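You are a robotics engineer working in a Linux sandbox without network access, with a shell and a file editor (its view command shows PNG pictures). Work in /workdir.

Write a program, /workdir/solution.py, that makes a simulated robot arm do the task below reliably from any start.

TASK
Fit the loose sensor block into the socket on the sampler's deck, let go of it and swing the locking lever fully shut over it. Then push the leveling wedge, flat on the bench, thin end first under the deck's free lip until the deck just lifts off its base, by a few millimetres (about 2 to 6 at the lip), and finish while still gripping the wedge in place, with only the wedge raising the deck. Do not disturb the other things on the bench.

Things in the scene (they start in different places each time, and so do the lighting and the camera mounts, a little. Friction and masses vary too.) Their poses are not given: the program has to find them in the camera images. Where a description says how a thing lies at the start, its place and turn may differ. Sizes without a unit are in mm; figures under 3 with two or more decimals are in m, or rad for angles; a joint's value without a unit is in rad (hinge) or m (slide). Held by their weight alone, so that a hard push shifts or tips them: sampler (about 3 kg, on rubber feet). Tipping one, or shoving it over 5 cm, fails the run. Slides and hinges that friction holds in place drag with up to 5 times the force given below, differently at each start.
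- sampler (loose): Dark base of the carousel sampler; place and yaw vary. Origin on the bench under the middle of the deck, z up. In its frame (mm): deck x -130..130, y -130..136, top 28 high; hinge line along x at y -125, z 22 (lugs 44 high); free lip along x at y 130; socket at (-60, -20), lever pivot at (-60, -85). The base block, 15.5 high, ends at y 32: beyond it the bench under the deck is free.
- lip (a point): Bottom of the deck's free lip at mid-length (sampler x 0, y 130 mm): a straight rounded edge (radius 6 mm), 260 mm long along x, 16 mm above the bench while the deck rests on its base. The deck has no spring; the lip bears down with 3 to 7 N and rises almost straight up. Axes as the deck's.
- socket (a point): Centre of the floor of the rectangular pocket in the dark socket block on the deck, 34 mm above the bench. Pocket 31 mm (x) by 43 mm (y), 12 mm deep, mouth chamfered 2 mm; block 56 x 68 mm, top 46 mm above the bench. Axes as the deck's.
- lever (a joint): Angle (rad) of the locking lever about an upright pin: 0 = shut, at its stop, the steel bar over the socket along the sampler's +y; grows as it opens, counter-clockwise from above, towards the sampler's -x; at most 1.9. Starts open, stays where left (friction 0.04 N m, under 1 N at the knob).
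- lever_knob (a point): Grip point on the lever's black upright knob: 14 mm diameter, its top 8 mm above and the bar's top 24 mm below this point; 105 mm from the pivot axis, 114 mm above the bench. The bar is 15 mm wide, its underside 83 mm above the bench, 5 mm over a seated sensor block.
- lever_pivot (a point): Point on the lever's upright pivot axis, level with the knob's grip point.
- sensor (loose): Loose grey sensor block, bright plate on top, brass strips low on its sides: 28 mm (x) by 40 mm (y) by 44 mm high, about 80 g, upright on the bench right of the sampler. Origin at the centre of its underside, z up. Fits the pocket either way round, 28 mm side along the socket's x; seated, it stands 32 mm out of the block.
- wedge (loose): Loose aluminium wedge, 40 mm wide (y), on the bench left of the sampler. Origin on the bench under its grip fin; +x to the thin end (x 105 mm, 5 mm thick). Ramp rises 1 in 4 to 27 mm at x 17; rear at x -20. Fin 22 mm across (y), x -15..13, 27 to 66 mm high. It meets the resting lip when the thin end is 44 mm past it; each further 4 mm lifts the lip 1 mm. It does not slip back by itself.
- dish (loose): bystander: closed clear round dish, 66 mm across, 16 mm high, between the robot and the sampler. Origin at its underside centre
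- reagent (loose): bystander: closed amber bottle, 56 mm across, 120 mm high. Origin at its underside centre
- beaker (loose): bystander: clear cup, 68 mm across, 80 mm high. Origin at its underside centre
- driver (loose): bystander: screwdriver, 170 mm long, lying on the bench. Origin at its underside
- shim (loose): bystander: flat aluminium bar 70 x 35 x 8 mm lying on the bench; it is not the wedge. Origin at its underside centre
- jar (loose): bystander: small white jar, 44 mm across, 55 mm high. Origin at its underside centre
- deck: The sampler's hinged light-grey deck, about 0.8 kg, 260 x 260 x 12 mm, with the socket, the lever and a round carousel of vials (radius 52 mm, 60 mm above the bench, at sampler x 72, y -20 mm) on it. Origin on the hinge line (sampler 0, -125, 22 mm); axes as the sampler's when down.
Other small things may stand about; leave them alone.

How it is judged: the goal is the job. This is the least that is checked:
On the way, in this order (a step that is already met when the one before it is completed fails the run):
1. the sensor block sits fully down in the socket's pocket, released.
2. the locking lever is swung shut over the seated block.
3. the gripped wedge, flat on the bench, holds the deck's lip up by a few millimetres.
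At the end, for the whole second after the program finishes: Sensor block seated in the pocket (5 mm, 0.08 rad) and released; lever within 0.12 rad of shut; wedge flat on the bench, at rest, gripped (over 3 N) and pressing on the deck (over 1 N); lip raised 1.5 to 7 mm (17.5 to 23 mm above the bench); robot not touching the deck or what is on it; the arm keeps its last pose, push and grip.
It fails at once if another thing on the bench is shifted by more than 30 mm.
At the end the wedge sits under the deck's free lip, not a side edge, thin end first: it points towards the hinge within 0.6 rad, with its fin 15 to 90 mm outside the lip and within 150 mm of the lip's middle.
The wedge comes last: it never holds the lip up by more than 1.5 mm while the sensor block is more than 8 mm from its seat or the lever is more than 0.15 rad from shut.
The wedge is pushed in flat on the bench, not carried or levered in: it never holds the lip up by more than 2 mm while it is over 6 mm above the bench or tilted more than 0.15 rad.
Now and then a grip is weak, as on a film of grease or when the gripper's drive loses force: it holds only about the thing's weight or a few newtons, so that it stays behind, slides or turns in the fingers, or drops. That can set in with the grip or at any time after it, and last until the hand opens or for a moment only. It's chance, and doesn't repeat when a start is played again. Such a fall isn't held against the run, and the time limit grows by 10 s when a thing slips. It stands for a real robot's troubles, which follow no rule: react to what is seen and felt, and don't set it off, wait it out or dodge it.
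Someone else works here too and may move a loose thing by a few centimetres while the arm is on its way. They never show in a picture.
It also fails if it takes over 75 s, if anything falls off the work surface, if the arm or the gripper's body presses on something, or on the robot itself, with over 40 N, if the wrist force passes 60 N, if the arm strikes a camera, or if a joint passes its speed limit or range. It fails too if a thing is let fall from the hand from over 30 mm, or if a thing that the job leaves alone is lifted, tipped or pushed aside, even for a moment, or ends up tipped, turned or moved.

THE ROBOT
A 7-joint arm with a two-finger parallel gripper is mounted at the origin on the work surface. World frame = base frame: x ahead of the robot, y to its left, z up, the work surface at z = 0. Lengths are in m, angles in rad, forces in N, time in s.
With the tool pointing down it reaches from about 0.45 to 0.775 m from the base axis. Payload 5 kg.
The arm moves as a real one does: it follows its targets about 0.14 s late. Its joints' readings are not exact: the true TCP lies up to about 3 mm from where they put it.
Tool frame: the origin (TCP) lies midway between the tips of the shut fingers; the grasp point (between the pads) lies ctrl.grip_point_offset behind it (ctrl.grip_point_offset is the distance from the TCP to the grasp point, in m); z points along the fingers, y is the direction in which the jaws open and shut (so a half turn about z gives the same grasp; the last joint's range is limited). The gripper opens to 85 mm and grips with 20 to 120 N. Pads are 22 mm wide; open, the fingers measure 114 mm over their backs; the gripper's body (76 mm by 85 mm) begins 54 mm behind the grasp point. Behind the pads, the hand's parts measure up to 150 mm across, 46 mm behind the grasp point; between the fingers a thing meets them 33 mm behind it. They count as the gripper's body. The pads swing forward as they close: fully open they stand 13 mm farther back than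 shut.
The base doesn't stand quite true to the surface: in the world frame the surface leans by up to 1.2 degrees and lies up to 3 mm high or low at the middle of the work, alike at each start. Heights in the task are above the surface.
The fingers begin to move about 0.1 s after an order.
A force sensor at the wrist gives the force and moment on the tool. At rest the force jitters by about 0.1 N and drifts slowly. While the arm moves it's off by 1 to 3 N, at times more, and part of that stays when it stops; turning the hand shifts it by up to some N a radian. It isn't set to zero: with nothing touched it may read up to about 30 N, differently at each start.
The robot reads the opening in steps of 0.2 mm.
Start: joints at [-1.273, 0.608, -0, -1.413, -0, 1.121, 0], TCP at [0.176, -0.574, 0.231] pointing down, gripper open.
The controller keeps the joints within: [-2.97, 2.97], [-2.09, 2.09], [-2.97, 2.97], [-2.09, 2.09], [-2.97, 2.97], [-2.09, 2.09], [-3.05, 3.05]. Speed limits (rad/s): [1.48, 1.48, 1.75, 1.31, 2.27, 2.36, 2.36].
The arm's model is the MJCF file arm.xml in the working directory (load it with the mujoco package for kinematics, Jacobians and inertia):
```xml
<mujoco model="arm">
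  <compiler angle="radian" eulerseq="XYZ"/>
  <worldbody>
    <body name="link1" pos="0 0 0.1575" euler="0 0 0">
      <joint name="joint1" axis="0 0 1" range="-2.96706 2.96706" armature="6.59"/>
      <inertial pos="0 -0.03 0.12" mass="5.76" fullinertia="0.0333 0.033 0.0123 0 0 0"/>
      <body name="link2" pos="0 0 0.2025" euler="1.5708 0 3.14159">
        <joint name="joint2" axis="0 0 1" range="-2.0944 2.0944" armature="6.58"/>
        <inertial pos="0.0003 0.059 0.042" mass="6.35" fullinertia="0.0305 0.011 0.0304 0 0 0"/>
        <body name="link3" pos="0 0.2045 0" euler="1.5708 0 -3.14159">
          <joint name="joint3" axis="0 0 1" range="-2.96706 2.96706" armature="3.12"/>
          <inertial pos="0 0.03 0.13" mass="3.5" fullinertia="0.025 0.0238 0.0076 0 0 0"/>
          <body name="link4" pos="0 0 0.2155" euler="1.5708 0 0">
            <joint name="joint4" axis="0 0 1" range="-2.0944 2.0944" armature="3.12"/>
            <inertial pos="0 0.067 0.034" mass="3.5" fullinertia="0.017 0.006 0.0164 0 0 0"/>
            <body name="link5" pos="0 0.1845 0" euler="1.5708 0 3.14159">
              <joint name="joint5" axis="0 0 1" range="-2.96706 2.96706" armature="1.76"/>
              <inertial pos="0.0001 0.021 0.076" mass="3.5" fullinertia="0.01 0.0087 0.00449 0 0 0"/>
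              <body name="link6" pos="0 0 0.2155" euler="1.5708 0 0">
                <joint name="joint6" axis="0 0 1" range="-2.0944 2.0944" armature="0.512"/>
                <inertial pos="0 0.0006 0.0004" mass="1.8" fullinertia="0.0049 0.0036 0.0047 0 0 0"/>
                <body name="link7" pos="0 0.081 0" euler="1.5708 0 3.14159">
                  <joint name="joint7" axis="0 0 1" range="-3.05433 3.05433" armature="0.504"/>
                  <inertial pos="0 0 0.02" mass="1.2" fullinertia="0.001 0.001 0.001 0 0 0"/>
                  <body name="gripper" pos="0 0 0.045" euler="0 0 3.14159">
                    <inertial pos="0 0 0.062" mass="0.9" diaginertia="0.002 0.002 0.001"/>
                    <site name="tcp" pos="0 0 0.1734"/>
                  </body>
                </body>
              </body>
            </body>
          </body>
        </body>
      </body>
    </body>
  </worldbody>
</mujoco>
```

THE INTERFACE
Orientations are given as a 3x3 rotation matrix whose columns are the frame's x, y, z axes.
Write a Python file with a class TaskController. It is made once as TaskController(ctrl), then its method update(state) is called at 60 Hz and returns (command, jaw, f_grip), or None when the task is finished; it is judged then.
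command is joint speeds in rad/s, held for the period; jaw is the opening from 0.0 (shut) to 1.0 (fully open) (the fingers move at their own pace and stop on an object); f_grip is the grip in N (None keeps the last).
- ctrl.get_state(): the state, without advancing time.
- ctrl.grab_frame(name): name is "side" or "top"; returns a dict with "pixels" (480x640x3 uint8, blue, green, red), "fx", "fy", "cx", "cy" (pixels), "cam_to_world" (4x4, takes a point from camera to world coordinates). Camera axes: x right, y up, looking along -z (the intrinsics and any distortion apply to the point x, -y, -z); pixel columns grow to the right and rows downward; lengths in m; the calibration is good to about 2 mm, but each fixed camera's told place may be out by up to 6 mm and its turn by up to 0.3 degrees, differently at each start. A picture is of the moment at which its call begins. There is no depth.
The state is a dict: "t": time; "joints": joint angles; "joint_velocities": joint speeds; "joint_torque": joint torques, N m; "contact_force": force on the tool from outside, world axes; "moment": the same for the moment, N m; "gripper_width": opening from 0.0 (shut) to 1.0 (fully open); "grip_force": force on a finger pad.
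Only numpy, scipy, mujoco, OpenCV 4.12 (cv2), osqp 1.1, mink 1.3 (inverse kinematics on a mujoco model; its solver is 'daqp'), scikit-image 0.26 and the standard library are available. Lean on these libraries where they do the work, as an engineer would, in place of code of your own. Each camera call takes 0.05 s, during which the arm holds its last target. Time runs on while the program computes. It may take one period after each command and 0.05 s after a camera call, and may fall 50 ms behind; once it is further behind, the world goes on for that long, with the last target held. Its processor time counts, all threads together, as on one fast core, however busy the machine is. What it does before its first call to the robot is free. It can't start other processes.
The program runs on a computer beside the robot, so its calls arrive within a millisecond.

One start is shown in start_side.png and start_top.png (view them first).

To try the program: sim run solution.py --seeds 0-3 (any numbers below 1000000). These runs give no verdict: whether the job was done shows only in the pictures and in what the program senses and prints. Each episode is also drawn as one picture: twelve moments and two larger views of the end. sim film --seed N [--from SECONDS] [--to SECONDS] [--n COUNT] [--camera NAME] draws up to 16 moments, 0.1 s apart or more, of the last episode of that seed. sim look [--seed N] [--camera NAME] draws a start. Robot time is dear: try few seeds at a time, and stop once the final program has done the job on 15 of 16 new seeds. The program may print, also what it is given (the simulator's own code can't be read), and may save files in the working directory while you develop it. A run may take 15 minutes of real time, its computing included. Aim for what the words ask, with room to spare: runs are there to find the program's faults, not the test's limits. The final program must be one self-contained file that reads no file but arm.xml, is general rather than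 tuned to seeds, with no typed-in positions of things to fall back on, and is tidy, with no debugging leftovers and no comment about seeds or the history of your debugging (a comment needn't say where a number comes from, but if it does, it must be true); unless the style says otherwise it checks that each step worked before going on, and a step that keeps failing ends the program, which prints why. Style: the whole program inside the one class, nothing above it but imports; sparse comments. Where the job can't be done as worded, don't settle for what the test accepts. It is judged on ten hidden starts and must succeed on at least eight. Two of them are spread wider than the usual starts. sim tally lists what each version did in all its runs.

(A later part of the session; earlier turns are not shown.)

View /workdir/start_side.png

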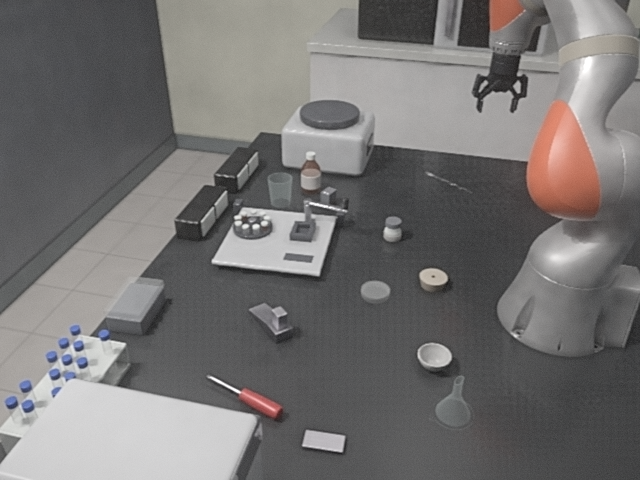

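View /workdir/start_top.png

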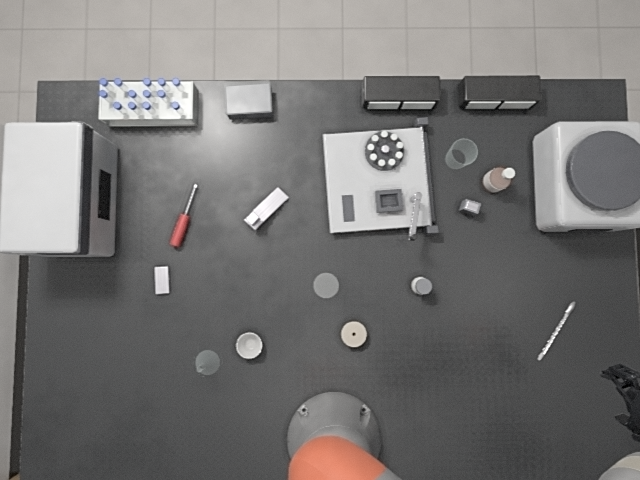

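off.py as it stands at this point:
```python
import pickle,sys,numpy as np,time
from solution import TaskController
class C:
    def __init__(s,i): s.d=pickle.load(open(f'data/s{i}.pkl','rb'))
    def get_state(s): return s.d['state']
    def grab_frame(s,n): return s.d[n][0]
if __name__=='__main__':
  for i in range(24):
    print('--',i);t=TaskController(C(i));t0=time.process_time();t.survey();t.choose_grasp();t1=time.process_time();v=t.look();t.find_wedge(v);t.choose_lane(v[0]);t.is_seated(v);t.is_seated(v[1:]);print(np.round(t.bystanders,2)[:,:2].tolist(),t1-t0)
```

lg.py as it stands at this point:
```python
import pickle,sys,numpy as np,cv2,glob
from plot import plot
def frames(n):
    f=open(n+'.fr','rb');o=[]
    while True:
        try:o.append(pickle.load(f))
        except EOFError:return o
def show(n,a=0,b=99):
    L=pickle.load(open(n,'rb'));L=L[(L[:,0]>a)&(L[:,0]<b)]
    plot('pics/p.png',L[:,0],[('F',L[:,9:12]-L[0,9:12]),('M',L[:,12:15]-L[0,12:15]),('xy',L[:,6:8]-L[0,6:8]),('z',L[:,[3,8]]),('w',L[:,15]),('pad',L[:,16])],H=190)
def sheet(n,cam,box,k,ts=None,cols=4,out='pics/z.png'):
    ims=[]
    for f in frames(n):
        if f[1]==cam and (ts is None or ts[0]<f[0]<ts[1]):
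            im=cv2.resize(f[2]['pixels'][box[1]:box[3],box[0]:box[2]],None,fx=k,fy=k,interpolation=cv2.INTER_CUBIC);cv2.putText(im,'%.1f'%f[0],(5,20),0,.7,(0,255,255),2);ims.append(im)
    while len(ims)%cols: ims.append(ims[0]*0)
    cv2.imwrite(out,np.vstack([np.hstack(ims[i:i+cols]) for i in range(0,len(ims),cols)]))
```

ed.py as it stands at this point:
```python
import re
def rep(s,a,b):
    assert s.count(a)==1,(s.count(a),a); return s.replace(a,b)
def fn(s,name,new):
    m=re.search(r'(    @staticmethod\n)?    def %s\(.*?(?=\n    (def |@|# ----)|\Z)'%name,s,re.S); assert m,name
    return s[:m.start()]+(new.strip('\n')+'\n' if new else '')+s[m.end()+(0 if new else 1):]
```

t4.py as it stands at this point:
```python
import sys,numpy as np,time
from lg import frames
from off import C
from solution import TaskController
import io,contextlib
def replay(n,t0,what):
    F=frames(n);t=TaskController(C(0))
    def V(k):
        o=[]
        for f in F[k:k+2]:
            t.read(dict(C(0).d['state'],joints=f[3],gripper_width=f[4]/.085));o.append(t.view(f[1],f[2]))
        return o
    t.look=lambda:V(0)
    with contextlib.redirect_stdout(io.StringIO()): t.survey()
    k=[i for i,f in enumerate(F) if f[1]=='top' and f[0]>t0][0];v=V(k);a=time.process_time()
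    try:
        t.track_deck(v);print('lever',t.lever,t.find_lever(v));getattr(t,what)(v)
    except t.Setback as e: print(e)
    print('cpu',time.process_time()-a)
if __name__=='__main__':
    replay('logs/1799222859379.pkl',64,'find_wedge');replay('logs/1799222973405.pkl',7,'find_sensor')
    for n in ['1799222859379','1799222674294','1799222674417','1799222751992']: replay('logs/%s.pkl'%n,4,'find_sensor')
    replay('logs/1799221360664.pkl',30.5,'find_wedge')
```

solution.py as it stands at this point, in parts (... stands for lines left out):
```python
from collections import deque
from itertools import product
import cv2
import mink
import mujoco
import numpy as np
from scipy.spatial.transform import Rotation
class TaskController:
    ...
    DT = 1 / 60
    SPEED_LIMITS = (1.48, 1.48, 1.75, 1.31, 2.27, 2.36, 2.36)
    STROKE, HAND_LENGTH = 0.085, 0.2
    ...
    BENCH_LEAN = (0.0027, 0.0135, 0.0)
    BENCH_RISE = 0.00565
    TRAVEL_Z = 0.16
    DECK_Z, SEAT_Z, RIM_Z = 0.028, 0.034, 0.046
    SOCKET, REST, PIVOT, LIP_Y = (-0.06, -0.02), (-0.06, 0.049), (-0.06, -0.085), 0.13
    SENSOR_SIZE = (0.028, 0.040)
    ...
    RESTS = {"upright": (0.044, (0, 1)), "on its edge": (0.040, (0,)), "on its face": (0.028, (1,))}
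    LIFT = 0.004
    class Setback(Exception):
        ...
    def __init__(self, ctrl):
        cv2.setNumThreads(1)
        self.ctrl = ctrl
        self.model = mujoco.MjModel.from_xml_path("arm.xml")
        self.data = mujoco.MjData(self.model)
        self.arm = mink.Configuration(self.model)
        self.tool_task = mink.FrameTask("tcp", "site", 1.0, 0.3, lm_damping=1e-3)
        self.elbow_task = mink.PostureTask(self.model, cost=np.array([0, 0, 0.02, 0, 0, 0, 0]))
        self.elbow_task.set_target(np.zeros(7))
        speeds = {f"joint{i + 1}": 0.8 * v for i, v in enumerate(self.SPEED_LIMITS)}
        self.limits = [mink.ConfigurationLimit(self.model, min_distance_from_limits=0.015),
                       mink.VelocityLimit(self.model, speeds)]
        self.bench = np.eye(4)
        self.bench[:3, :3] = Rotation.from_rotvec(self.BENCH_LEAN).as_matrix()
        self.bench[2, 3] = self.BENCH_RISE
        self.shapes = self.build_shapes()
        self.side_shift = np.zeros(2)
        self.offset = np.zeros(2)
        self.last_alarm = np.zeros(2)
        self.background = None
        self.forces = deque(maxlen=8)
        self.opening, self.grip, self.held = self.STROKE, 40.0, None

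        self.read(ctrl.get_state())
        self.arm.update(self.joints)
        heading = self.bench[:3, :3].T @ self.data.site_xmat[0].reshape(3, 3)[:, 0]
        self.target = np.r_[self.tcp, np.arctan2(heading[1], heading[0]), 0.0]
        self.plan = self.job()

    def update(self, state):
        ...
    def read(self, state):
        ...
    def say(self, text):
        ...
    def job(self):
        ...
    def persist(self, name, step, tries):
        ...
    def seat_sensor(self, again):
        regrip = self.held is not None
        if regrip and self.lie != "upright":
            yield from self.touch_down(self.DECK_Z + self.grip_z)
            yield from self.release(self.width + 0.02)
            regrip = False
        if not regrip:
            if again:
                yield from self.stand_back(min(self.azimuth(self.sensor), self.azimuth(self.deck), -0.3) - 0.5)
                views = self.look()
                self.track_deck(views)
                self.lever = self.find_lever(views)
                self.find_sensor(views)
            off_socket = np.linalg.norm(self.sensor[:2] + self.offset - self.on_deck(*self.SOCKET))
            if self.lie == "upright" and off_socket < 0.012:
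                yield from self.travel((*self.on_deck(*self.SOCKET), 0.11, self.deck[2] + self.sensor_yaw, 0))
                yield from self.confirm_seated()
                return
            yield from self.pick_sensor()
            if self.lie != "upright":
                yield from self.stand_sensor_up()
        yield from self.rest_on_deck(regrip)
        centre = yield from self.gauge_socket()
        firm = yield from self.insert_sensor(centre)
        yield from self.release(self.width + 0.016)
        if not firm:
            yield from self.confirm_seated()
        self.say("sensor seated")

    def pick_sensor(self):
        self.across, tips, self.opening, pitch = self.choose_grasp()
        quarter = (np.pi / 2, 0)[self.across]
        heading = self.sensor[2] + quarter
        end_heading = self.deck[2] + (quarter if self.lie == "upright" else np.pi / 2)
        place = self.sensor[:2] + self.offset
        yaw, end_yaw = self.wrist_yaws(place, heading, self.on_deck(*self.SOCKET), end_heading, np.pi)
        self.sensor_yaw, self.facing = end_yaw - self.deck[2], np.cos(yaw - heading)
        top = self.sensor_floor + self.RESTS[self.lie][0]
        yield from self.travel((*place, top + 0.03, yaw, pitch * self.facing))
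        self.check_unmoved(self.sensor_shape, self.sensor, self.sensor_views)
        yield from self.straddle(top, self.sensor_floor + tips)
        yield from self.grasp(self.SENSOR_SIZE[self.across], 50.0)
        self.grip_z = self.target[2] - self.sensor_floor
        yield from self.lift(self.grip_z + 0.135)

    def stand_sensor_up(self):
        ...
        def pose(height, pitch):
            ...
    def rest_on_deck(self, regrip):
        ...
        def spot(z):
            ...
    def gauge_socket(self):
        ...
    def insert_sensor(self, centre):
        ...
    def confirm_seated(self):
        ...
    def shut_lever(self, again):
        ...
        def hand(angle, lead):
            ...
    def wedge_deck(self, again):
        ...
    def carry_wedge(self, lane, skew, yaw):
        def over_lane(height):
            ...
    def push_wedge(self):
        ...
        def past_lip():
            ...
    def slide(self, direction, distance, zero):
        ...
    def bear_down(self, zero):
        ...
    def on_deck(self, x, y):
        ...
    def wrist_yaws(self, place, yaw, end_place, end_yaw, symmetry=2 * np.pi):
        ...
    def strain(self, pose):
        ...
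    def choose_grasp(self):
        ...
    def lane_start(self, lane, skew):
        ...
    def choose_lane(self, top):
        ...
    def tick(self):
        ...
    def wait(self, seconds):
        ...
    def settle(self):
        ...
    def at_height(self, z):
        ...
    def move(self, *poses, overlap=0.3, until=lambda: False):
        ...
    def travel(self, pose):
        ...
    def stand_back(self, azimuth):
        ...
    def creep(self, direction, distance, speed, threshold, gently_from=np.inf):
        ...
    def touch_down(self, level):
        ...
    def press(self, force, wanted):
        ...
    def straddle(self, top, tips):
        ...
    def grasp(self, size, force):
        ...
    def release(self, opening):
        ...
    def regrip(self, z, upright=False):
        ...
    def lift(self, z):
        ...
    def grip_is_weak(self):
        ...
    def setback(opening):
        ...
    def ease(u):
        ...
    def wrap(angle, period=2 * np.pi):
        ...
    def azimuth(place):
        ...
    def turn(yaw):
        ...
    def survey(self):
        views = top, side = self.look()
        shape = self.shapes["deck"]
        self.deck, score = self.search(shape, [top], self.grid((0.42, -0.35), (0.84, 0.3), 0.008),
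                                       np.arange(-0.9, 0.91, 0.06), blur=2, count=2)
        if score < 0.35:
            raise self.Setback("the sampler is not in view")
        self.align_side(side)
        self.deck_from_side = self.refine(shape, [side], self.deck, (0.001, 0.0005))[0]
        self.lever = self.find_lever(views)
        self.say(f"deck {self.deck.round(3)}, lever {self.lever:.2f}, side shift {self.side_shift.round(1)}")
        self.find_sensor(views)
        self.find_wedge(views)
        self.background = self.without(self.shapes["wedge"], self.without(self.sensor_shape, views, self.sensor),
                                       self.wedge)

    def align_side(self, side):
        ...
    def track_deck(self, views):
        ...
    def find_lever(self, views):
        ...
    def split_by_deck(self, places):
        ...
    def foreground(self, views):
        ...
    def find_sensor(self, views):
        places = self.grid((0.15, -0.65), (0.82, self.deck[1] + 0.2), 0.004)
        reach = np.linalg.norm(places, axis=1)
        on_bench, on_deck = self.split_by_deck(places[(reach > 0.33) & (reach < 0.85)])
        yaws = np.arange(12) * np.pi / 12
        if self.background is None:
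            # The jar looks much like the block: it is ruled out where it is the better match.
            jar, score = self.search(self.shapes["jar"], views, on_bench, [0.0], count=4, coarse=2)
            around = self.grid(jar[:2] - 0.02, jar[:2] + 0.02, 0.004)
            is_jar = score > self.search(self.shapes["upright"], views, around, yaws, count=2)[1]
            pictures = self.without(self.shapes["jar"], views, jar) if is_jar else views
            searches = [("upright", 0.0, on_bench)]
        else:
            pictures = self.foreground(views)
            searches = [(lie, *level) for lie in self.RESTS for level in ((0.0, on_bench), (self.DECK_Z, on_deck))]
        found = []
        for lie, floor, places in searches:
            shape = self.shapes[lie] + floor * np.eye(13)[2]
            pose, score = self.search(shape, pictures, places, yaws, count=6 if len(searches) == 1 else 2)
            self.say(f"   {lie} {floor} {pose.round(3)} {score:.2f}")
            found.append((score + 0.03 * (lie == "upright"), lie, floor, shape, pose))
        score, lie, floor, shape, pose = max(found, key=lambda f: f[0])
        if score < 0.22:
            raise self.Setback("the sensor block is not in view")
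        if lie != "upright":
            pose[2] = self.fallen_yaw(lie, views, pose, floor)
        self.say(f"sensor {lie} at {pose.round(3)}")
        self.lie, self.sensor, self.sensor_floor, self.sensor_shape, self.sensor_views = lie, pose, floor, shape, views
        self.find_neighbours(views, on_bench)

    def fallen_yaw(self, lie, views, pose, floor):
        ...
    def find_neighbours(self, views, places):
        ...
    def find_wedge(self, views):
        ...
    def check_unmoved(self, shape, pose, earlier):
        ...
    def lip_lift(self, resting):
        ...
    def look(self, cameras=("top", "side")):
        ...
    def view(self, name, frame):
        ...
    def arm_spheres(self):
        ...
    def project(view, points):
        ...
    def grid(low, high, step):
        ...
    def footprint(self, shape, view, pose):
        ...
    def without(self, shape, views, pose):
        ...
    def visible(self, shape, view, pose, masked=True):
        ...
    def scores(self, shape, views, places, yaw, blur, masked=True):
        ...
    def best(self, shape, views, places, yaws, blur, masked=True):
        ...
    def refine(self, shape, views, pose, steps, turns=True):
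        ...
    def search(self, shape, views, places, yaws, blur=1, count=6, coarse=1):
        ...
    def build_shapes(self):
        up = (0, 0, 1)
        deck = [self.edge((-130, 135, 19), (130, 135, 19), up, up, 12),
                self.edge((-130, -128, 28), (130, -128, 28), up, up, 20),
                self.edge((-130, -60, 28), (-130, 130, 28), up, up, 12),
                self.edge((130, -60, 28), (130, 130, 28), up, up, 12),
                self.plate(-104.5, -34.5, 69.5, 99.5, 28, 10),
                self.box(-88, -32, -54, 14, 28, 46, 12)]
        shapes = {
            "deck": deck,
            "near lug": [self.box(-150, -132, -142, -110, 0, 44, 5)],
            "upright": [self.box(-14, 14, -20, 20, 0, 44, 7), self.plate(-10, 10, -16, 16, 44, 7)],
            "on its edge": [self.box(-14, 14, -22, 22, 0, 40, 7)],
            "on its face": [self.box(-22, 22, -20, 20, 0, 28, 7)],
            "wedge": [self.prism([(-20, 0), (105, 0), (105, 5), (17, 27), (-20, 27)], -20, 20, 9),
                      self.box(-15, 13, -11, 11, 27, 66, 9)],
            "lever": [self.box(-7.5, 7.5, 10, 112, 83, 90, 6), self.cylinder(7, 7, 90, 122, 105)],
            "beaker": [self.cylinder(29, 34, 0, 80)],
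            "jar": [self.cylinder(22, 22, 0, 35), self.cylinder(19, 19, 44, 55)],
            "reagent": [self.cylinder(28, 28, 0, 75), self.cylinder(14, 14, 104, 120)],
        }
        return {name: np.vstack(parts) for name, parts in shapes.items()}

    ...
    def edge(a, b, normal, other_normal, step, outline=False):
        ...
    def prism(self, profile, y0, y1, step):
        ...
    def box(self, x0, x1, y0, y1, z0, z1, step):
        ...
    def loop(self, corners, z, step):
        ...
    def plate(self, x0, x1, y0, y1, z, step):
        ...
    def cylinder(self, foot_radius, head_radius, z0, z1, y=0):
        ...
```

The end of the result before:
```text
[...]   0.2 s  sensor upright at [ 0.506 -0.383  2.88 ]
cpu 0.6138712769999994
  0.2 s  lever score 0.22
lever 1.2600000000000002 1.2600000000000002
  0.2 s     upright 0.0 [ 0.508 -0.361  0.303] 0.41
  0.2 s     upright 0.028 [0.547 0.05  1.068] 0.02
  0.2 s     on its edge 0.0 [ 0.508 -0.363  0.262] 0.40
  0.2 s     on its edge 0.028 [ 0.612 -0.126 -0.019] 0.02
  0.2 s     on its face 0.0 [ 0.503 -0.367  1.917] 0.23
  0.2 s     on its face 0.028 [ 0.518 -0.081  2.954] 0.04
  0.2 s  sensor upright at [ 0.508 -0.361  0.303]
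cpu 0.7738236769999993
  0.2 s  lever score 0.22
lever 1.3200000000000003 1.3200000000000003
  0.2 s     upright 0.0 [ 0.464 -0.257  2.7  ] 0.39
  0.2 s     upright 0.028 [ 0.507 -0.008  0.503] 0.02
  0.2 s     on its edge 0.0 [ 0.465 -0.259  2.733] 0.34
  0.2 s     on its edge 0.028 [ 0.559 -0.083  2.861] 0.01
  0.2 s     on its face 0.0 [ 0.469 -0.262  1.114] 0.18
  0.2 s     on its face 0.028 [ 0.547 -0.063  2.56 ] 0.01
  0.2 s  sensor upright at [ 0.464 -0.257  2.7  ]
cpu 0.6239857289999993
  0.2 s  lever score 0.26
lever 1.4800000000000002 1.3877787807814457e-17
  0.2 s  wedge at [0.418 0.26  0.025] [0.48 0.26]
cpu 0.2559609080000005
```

```bash
cd /workdir; cat > t5.py <<'E'
import io,contextlib,numpy as np,re
from off import C
from solution import TaskController
R=[]
for i in range(80):
    t=TaskController(C(i));b=io.StringIO()
    with contextlib.redirect_stdout(b):
        t.survey();v=t.look();g=t.grid(t.sensor[:2]-.03,t.sensor[:2]+.03,.004);y=np.arange(12)*np.pi/12
        r=[t.search(t.shapes[k],t.foreground(v),g,y,count=2) for k in t.RESTS]
        t.fallen_yaw('on its edge',v,r[1][0],0)
    br=np.array(re.findall(r'brass \[(.*)\]',b.getvalue())[0].split(),float)
    pl=t.scores(t.plate(-10,10,-16,16,44,4),v[:1],r[0][0][None,:2],r[0][0][2],0)[0]
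    R.append([r[0][1],r[0][1]-r[1][1],r[0][1]-r[2][1],np.ptp(br),pl])
R=np.array(R);print(np.percentile(R,[0,5,25,50,95,100],axis=0).round(3))
E
OMP_NUM_THREADS=1 python t5.py
cat > inj.sh <<'E'
(cat solution.py devtail.py; echo "MODE=$2"; cat inj.py) > dev_$1.py; sim run dev_$1.py --seeds $1 | cut -c1-220 | grep -v -e 'lever score' -e unmoved; rm dev_$1.py
E
rm -f dev_1*.py; bash inj.sh 17 "{'drop':.15,'wdrop':1}";  bash inj.sh 18 "{'drop':.25}"
```

```text
[[ 2.870e-01 -1.500e-02  1.190e-01  0.000e+00  2.770e-01]
 [ 3.120e-01  1.000e-03  1.360e-01  0.000e+00  3.410e-01]
 [ 3.600e-01  3.100e-02  1.660e-01  1.000e-01  3.830e-01]
 [ 3.840e-01  4.400e-02  1.940e-01  3.000e-01  4.100e-01]
 [ 4.410e-01  8.100e-02  2.490e-01  1.105e+00  4.410e-01]
 [ 4.730e-01  9.200e-02  2.760e-01  1.800e+00  4.560e-01]]
seed 17: ran (65.06 s, 1.32 s of it while the program computed)
  peaks (forces smoothed over 0.04 s; joint_speed as a share of its limit): {'wrist_N': 15.32, 'joint_speed': 0.74}
  printed:
    /workdir/logs/1799223207493.pkl
      0.1 s  deck [ 0.625 -0.164 -0.046], lever 1.30, side shift [-1.8 -3.6]
      0.1 s     upright 0.0 [ 0.372 -0.37   0.061] 0.45
      0.1 s  sensor upright at [ 0.372 -0.37   0.061]
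      0.1 s  wedge at [ 0.451  0.316 -0.062] [0.41 0.21]
      0.1 s  grasp [0, 0.018, 0.056, 0] with 66 mm to spare
      4.3 s  gripped 27.0 mm with 50 N
      6.0 s  INJECT drop
      6.4 s  seating the sensor: the grip was lost
      8.5 s     upright 0.0 [ 0.487 -0.123  1.874] 0.06
      8.5 s     upright 0.028 [ 0.522 -0.092  2.9  ] 0.12
      8.5 s     on its edge 0.0 [ 0.486 -0.128  1.845] 0.07
      8.5 s     on its edge 0.028 [ 0.523 -0.093 -0.23 ] 0.15
      8.5 s     on its face 0.0 [ 0.487 -0.137  0.204] 0.07
      8.5 s     on its face 0.028 [ 0.53  -0.097  1.215] 0.24
      8.5 s  brass [19.6 -1.5 -5.9  1.7]
      8.5 s  sensor on its face at [ 0.53  -0.097  1.215]
      8.5 s  grasp [1, 0.008, 0.068, 0] with 18 mm to spare
     13.0 s  gripped 38.9 mm with 50 N
     16.1 s  touched -0.4 mm from where expected
     18.0 s  gripped 38.6 mm with 54 N
     22.1 s  touched +2.6 mm from where expected
     24.6 s  gripped 39.0 mm with 51 N
     28.6 s  touched -0.5 mm from where expected
     33.4 s  socket felt [ 6.9 -4.1] mm from where seen
     35.8 s  block stopped -0.1 mm from its seat, [0. 0.] mm aside
     36.0 s  sensor seated
     43.7 s  lever shut, its stop +4.5 mm from where expected
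     43.8 s  lane [0.0, 0.0, 0.0]
     48.0 s  gripped 21.0 mm with 78 N
     49.0 s  INJECT wdrop
     49.5 s  wedging the deck: the grip was lost
     51.5 s  wedge at [0.563 0.204 5.579] [0.38 0.23]
     51.5 s  lane [0.0, 0.0, 0.0]
     55.8 s  gripped 21.0 mm with 77 N
     59.3 s  touched +0.0 mm from where expected
     62.8 s  lip felt with the thin end 42 mm past it
     63.8 s  lip seen raised by 3.9 mm
     63.8 s  done
seed 17 drawn, picture: /workdir/pics/film_108_17.png
1 run
seed 18: ran (16.43 s, 2.95 s of it while the program computed)
  peaks (forces smoothed over 0.04 s; joint_speed as a share of its limit): {'wrist_N': 7.72, 'joint_speed': 0.74}; upsets: ['sensor was moved 35 mm at 2.0 s']
  printed:
    /workdir/logs/1799223337223.pkl
      0.1 s  deck [ 0.641  0.01  -0.159], lever 1.70, side shift [0.4 2. ]
      0.1 s     upright 0.0 [ 0.567 -0.387 -0.102] 0.34
      0.1 s  sensor upright at [ 0.567 -0.387 -0.102]
      0.1 s  wedge at [0.491 0.245 6.058] [0.42 0.25]
      0.1 s  grasp [0, 0.018, 0.056, 0] with 18 mm to spare
      2.9 s  seating the sensor: it has been moved
      4.8 s     upright 0.0 [ 0.596 -0.37   0.   ] 0.30
      4.8 s     upright 0.028 [ 0.506 -0.085  1.694] 0.04
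      4.8 s     on its edge 0.0 [ 0.597 -0.372  0.019] 0.28
      4.8 s     on its edge 0.028 [ 0.494 -0.094  3.282] 0.07
      4.8 s     on its face 0.0 [ 0.603 -0.375  1.588] 0.20
      4.8 s     on its face 0.028 [ 0.496 -0.094  1.544] 0.06
      4.8 s  sensor upright at [ 0.596 -0.37   0.   ]
      4.8 s  grasp [0, 0.018, 0.056, 0] with 0 mm to spare
      9.2 s  gripped 27.0 mm with 50 N
     10.8 s  INJECT drop
     11.3 s  seating the sensor: the grip was lost
     13.4 s     upright 0.0 [0.492 0.198 1.457] 0.07
     13.4 s     upright 0.028 [ 0.616 -0.016 -0.164] 0.12
     13.4 s     on its edge 0.0 [0.488 0.219 1.347] 0.12
     13.4 s     on its edge 0.028 [ 0.619 -0.021 -0.249] 0.18
     13.4 s     on its face 0.0 [0.492 0.197 1.242] 0.13
     13.4 s     on its face 0.028 [ 0.657 -0.026  2.947] 0.11
     13.4 s  seating the sensor: the sensor block is not in view
     14.1 s     upright 0.0 [0.601 0.206 2.818] 0.06
     14.1 s     upright 0.028 [ 0.616 -0.016 -0.123] 0.11
     14.1 s     on its edge 0.0 [0.488 0.219 1.347] 0.12
     14.1 s     on its edge 0.028 [ 0.619 -0.021 -0.249] 0.18
     14.1 s     on its face 0.0 [0.491 0.196 1.225] 0.12
     14.1 s     on its face 0.028 [ 0.654 -0.026  2.947] 0.11
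     14.1 s  seating the sensor: the sensor block is not in view
     14.7 s     upright 0.0 [0.608 0.213 2.941] 0.06
     14.7 s     upright 0.028 [ 0.616 -0.016 -0.123] 0.11
     14.7 s     on its edge 0.0 [0.489 0.219 1.367] 0.12
     14.7 s     on its edge 0.028 [ 0.619 -0.021 -0.249] 0.17
     14.7 s     on its face 0.0 [0.491 0.196 1.225] 0.12
     14.7 s     on its face 0.028 [ 0.657 -0.027  2.947] 0.11
     14.7 s  seating the sensor: the sensor block is not in view
     14.7 s  giving up: seating the sensor failed 5 times
seed 18 drawn, picture: /workdir/pics/film_109_18.png
1 run
```

```bash
cd /workdir; python - <<'E'
from lg import *
a=[f for f in frames('logs/1799223337223.pkl') if f[0]>13][:2]
b=[f for f in frames('logs/1799223207493.pkl') if f[0]>24 and f[1]=='side'][:2]
R=lambda im:cv2.resize(im,None,fx=4,fy=4,interpolation=cv2.INTER_CUBIC)
cv2.imwrite('pics/z.png',np.vstack([np.hstack([R(a[0][2]['pixels'][110:270,260:500]),R(a[1][2]['pixels'][150:310,170:410])]),np.hstack([R(f[2]['pixels'][130:290,190:430]) for f in b])]))
E
sim film --seed 17 --from 15 --to 26 --n 16 --camera side
```

View /workdir/pics/z.png

```text
picture: /workdir/pics/part_2_17.png
```

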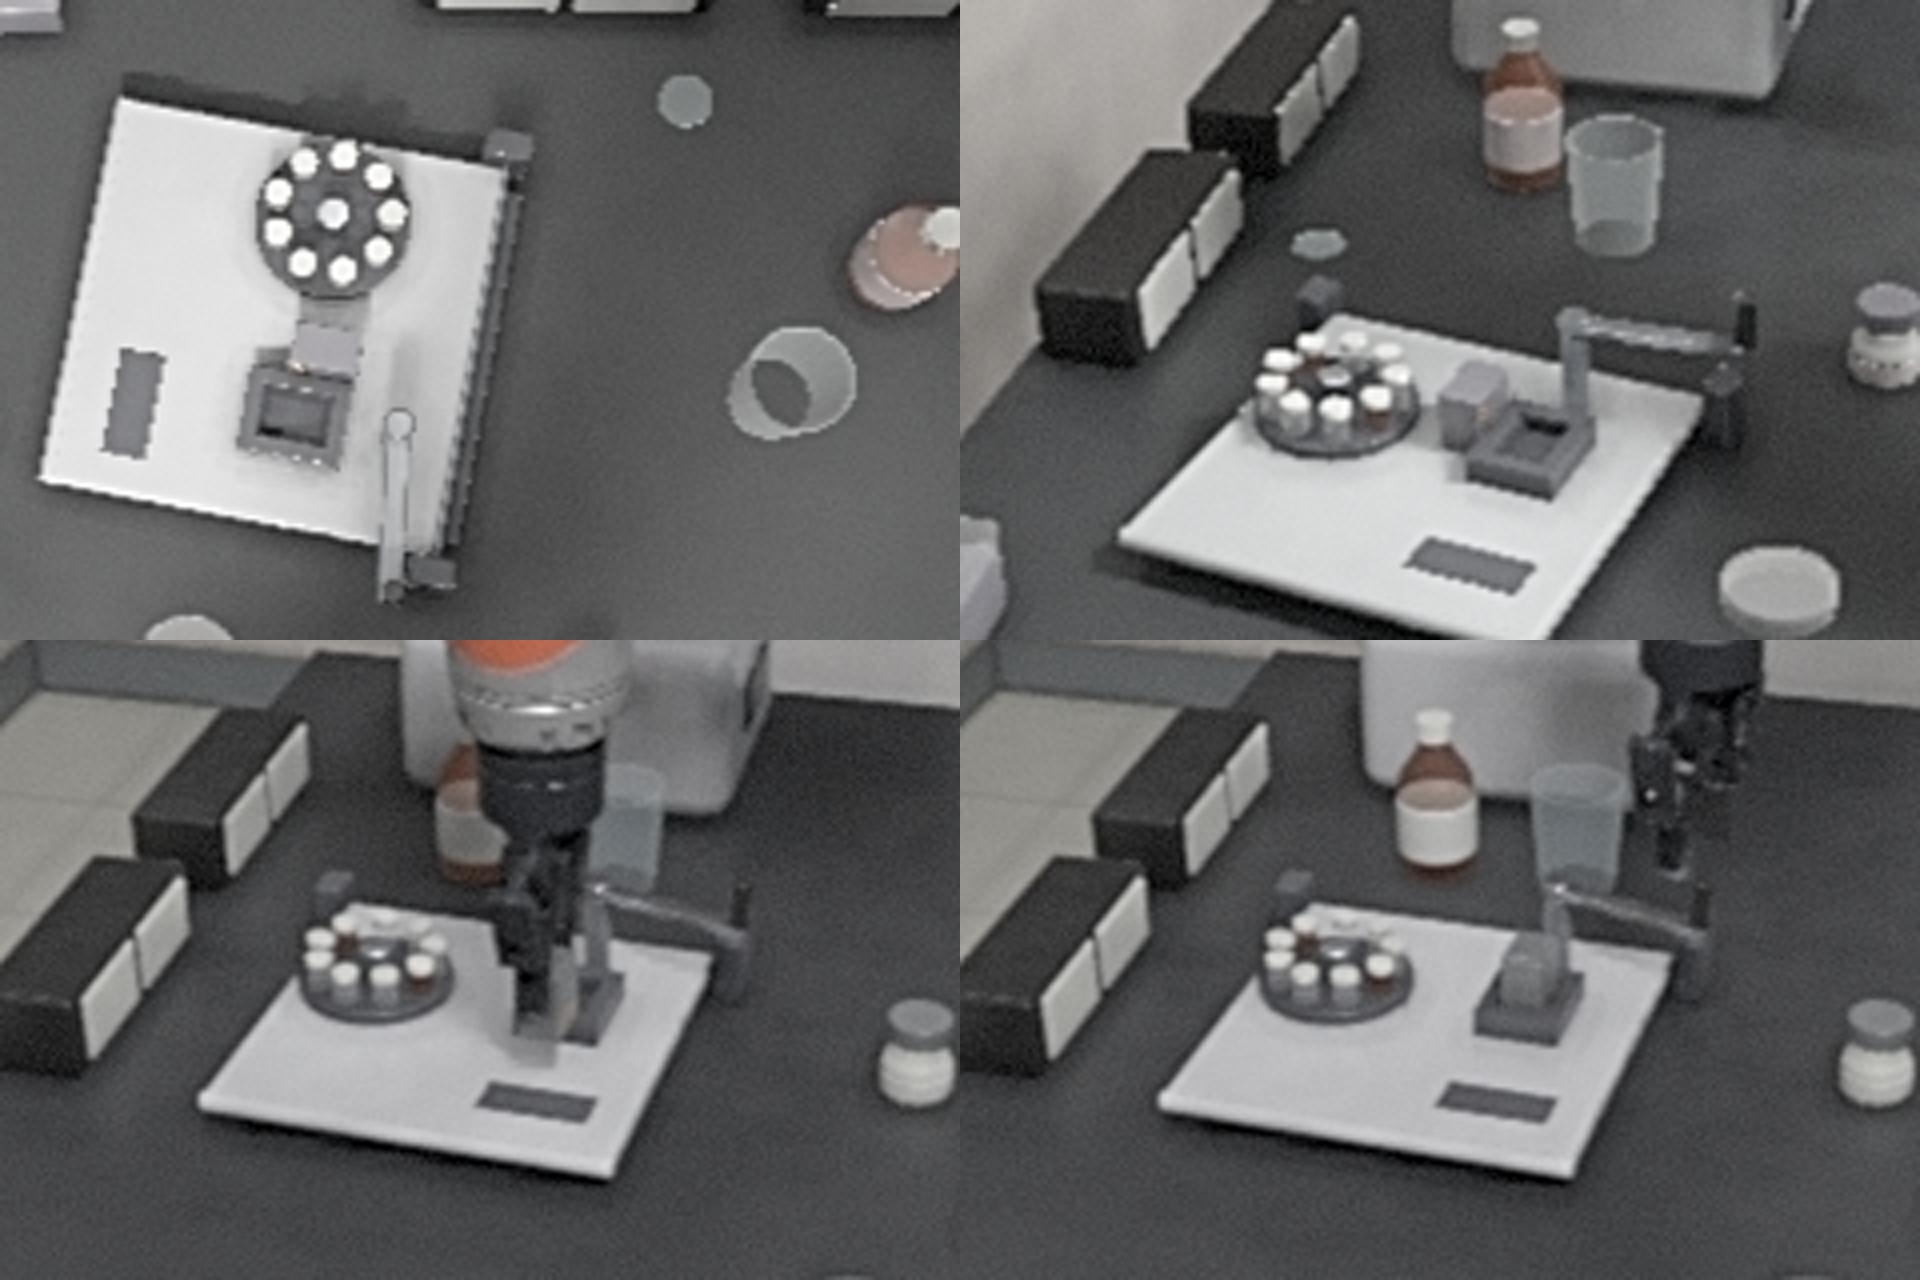

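```bash
cd /workdir; cat > e9.py <<'E'
from ed import *
s=open('solution.py').read()
s=rep(s,"""            pictures = self.foreground(views)
            searches = [(lie, *level) for lie in self.RESTS for level in ((0.0, on_bench), (self.DECK_Z, on_deck))]
""","""            pictures = self.foreground(views)
            lies = self.RESTS if self.sensor_handled else ["upright"]
            searches = [(lie, *level) for lie in lies for level in ((0.0, on_bench), (self.DECK_Z, on_deck))]
""")
s=rep(s,"""            shape = self.shapes[lie] + floor * np.eye(13)[2]
            pose, score = self.search(shape, pictures, places, yaws, count=6 if len(searches) == 1 else 2)
            self.say(f"   {lie} {floor} {pose.round(3)} {score:.2f}")
            found.append((score + 0.03 * (lie == "upright"), lie, floor, shape, pose))
        score, lie, floor, shape, pose = max(found, key=lambda f: f[0])
        if score < 0.22:
""","""            rise = floor * np.eye(13)[2]
            shape = self.shapes[lie] + rise
            pose, score = self.search(shape, pictures, places, yaws, count=6 if len(searches) == 1 else 3)
            # Only an upright block shows its plate from above.
            plate = self.scores(self.shapes["plate"] + rise, pictures[:1], pose[None, :2], pose[2], 0)[0]
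            self.say(f"   {lie} {floor} {pose.round(3)} {score:.2f} {plate:.2f}")
            found.append((score + 0.08 * (lie == "upright" and plate > 0.22), lie, floor, shape, pose))
        score, lie, floor, shape, pose = max(found, key=lambda f: f[0])
        if score < (0.26 if self.background is None else 0.15):
""")
s=rep(s,"""            "on its edge": [self.box(""","""            "plate": [self.plate(-10, 10, -16, 16, 44, 4)],
            "on its edge": [self.box(""")
s=rep(s,"        self.background = None\n","        self.background, self.sensor_handled = None, False\n")
s=rep(s,"""        yield from self.straddle(top, self.sensor_floor + tips)
""","""        self.sensor_handled = True
        yield from self.straddle(top, self.sensor_floor + tips)
""")
open('solution.py','w').write(s)
E
python e9.py; sed -i 's/    try:/    t.sensor_handled=True\n    try:/' t4.py; OMP_NUM_THREADS=1 python -c "
from t4 import *
replay('logs/1799223337223.pkl',13,'find_sensor');replay('logs/1799223337223.pkl',4,'find_sensor');replay('logs/1799222973405.pkl',7,'find_sensor')"
bash inj.sh 18 "{'drop':.25,'under':1}"; bash inj.sh 19 "{'drop':.01}";
```

```text
  0.2 s  lever score 0.25
lever 1.7000000000000002 1.6800000000000002
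  0.2 s     upright 0.0 [0.608 0.214 2.921] 0.06 -0.00
  0.2 s     upright 0.028 [ 0.616 -0.016 -0.164] 0.12 0.09
  0.2 s     on its edge 0.0 [0.488 0.219 1.347] 0.12 -0.05
  0.2 s     on its edge 0.028 [ 0.619 -0.021 -0.249] 0.18 0.01
  0.2 s     on its face 0.0 [0.492 0.197 1.242] 0.13 0.03
  0.2 s     on its face 0.028 [ 0.657 -0.026  2.947] 0.11 0.02
  0.2 s  brass [-2.2  2.5]
  0.2 s  sensor on its edge at [ 0.619 -0.021  2.892]
cpu 0.8645929059999999
  0.2 s  lever score 0.25
lever 1.7000000000000002 1.6800000000000002
  0.2 s     upright 0.0 [ 0.596 -0.37   0.   ] 0.30 0.36
  0.2 s     upright 0.028 [ 0.497 -0.092 -0.061] 0.06 0.03
  0.2 s     on its edge 0.0 [ 0.597 -0.372  3.167] 0.28 0.34
  0.2 s     on its edge 0.028 [ 0.494 -0.094  3.282] 0.07 0.00
  0.2 s     on its face 0.0 [ 0.603 -0.375  1.588] 0.20 0.02
  0.2 s     on its face 0.028 [ 0.496 -0.094  1.544] 0.06 -0.00
  0.2 s  sensor upright at [ 0.596 -0.37   0.   ]
cpu 1.00932309
  0.2 s  lever score 0.21
lever 1.3000000000000003 1.3000000000000003
  0.2 s     upright 0.0 [ 0.488 -0.123  1.894] 0.05 0.01
  0.2 s     upright 0.028 [ 0.519 -0.104  0.18 ] 0.11 0.05
  0.2 s     on its edge 0.0 [ 0.486 -0.126  1.845] 0.06 -0.01
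  0.2 s     on its edge 0.028 [ 0.526 -0.094 -0.46 ] 0.14 0.01
  0.2 s     on its face 0.0 [ 0.488 -0.136  0.238] 0.06 -0.00
  0.2 s     on its face 0.028 [ 0.53  -0.096  1.174] 0.24 -0.02
  0.2 s  brass [20.2 -1.1 -5.6  0.9]
  0.2 s  sensor on its face at [ 0.53  -0.096  1.174]
cpu 0.7154413059999998
seed 18: ran (74.48 s, 1.63 s of it while the program computed)
  peaks (forces smoothed over 0.04 s; joint_speed as a share of its limit): {'wrist_N': 17.34, 'joint_speed': 0.74}; upsets: ['sensor was moved 35 mm at 1.8 s']
  printed:
    /workdir/logs/1799223412406.pkl
      0.1 s  deck [ 0.641  0.01  -0.159], lever 1.70, side shift [0.4 2. ]
      0.1 s     upright 0.0 [ 0.567 -0.387 -0.102] 0.34 0.38
      0.1 s  sensor upright at [ 0.567 -0.387 -0.102]
      0.1 s  wedge at [0.491 0.245 6.058] [0.42 0.25]
      0.1 s  grasp [0, 0.018, 0.056, 0] with 18 mm to spare
      2.7 s  seating the sensor: it has been moved
      4.6 s     upright 0.0 [ 0.596 -0.37   0.   ] 0.30 0.36
      4.6 s     upright 0.028 [ 0.493 -0.09   0.123] 0.06 0.01
      4.6 s  sensor upright at [ 0.596 -0.37   0.   ]
      4.6 s  grasp [0, 0.018, 0.056, 0] with 0 mm to spare
      8.4 s  gripped 27.0 mm with 50 N
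     10.1 s  INJECT drop
     10.6 s  seating the sensor: the grip was lost
     12.7 s     upright 0.0 [0.492 0.198 1.477] 0.07 0.04
     12.7 s     upright 0.028 [ 0.618 -0.018  0.02 ] 0.13 0.09
     12.7 s     on its edge 0.0 [0.488 0.219 1.367] 0.12 -0.05
     12.7 s     on its edge 0.028 [ 0.62  -0.022 -0.211] 0.17 0.01
     12.7 s     on its face 0.0 [0.492 0.197 1.242] 0.13 0.03
     12.7 s     on its face 0.028 [ 0.664 -0.021  1.799] 0.14 0.01
     12.7 s  brass [-2.   1.4]
     12.7 s  sensor on its edge at [ 0.62  -0.022  2.931]
     12.7 s  grasp [0, 0.024, 0.048, 0] with -3 mm to spare
     17.1 s  gripped 26.8 mm with 50 N
     20.2 s  touched +0.2 mm from where expected
     22.1 s  gripped 27.0 mm with 51 N
     26.8 s  touched -2.9 mm from where expected
     29.0 s  gripped 27.0 mm with 50 N
     31.7 s  touched -0.2 mm from where expected
     36.2 s  socket felt [ 3.4 -3.2] mm from where seen
     38.7 s  block stopped -0.2 mm from its seat, [0.1 0. ] mm aside
     38.9 s  sensor seated
     47.7 s  lever shut, its stop -0.9 mm from where expected
     47.8 s  lane [0.0, 0.0, 0.0]
     51.5 s  gripped 21.0 mm with 78 N
     51.6 s  the grip has weakened to 46 N
     52.1 s  touched +1.3 mm from where expected
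     52.7 s  gripped 20.8 mm with 79 N
     56.8 s  touched +0.1 mm from where expected
     60.8 s  lip felt with the thin end 49 mm past it
     61.8 s  lip seen raised by 4.3 mm
     61.8 s  INJECT under
     61.8 s  wedging the deck: injected
     62.4 s  touched +0.0 mm from where expected
     64.7 s  the sampler has moved by [ 0.001 -0.003  0.007]
     64.7 s  wedge at [ 0.669  0.183 -1.723] [0.26 0.17 0.36]
     68.8 s  gripped 20.8 mm with 79 N
     72.2 s  lip felt with the thin end 42 mm past it
     73.2 s  lip seen raised by 4.4 mm
     73.2 s  done
seed 18 drawn, picture: /workdir/pics/film_110_18.png
1 run
seed 19: ran (49.89 s, 1.49 s of it while the program computed)
  peaks (forces smoothed over 0.04 s; joint_speed as a share of its limit): {'wrist_N': 17.44, 'joint_speed': 0.8}
  printed:
    /workdir/logs/1799223551690.pkl
      0.1 s  deck [ 0.612  0.012 -0.175], lever 1.46, side shift [0.3 0. ]
      0.1 s     upright 0.0 [ 0.377 -0.411  0.041] 0.40 0.34
      0.1 s  sensor upright at [ 0.377 -0.411  0.041]
      0.1 s  wedge at [0.321 0.372 5.984] [0.51 0.26]
      0.1 s  grasp [0, 0.018, 0.056, 0] with 272 mm to spare
      4.3 s  gripped 27.0 mm with 50 N
      6.8 s  INJECT drop
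      7.3 s  seating the sensor: the grip was lost
     10.1 s     upright 0.0 [ 0.353 -0.357  1.657] 0.04 0.06
     10.1 s     upright 0.028 [0.57  0.084 3.003] 0.41 0.38
     10.1 s     on its edge 0.0 [ 0.453 -0.091  0.524] 0.05 0.02
     10.1 s     on its edge 0.028 [0.572 0.081 3.052] 0.33 0.18
     10.1 s     on its face 0.0 [ 0.395 -0.377  1.46 ] 0.04 0.01
     10.1 s     on its face 0.028 [0.585 0.084 3.182] 0.19 0.09
     10.1 s  sensor upright at [0.57  0.084 3.003]
     10.1 s  grasp [0, 0.018, 0.056, 0] with 33 mm to spare
     15.5 s  gripped 27.0 mm with 50 N
     18.9 s  touched -0.2 mm from where expected
     23.0 s  socket felt [-2.5 -3.2] mm from where seen
     25.4 s  block stopped -0.1 mm from its seat, [0.  0.1] mm aside
     25.6 s  sensor seated
     33.9 s  lever shut, its stop -1.0 mm from where expected
     34.0 s  lane [0.0, 0.0, 0.0]
     38.2 s  gripped 20.8 mm with 78 N
     38.3 s  the grip has weakened to 59 N
     38.5 s  touched +2.4 mm from where expected
     39.5 s  gripped 20.8 mm with 78 N
     43.5 s  touched -0.2 mm from where expected
     47.6 s  lip felt with the thin end 51 mm past it
     48.6 s  lip seen raised by 4.1 mm
     48.6 s  done
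seed 19 drawn, picture: /workdir/pics/film_111_19.png
1 run
```

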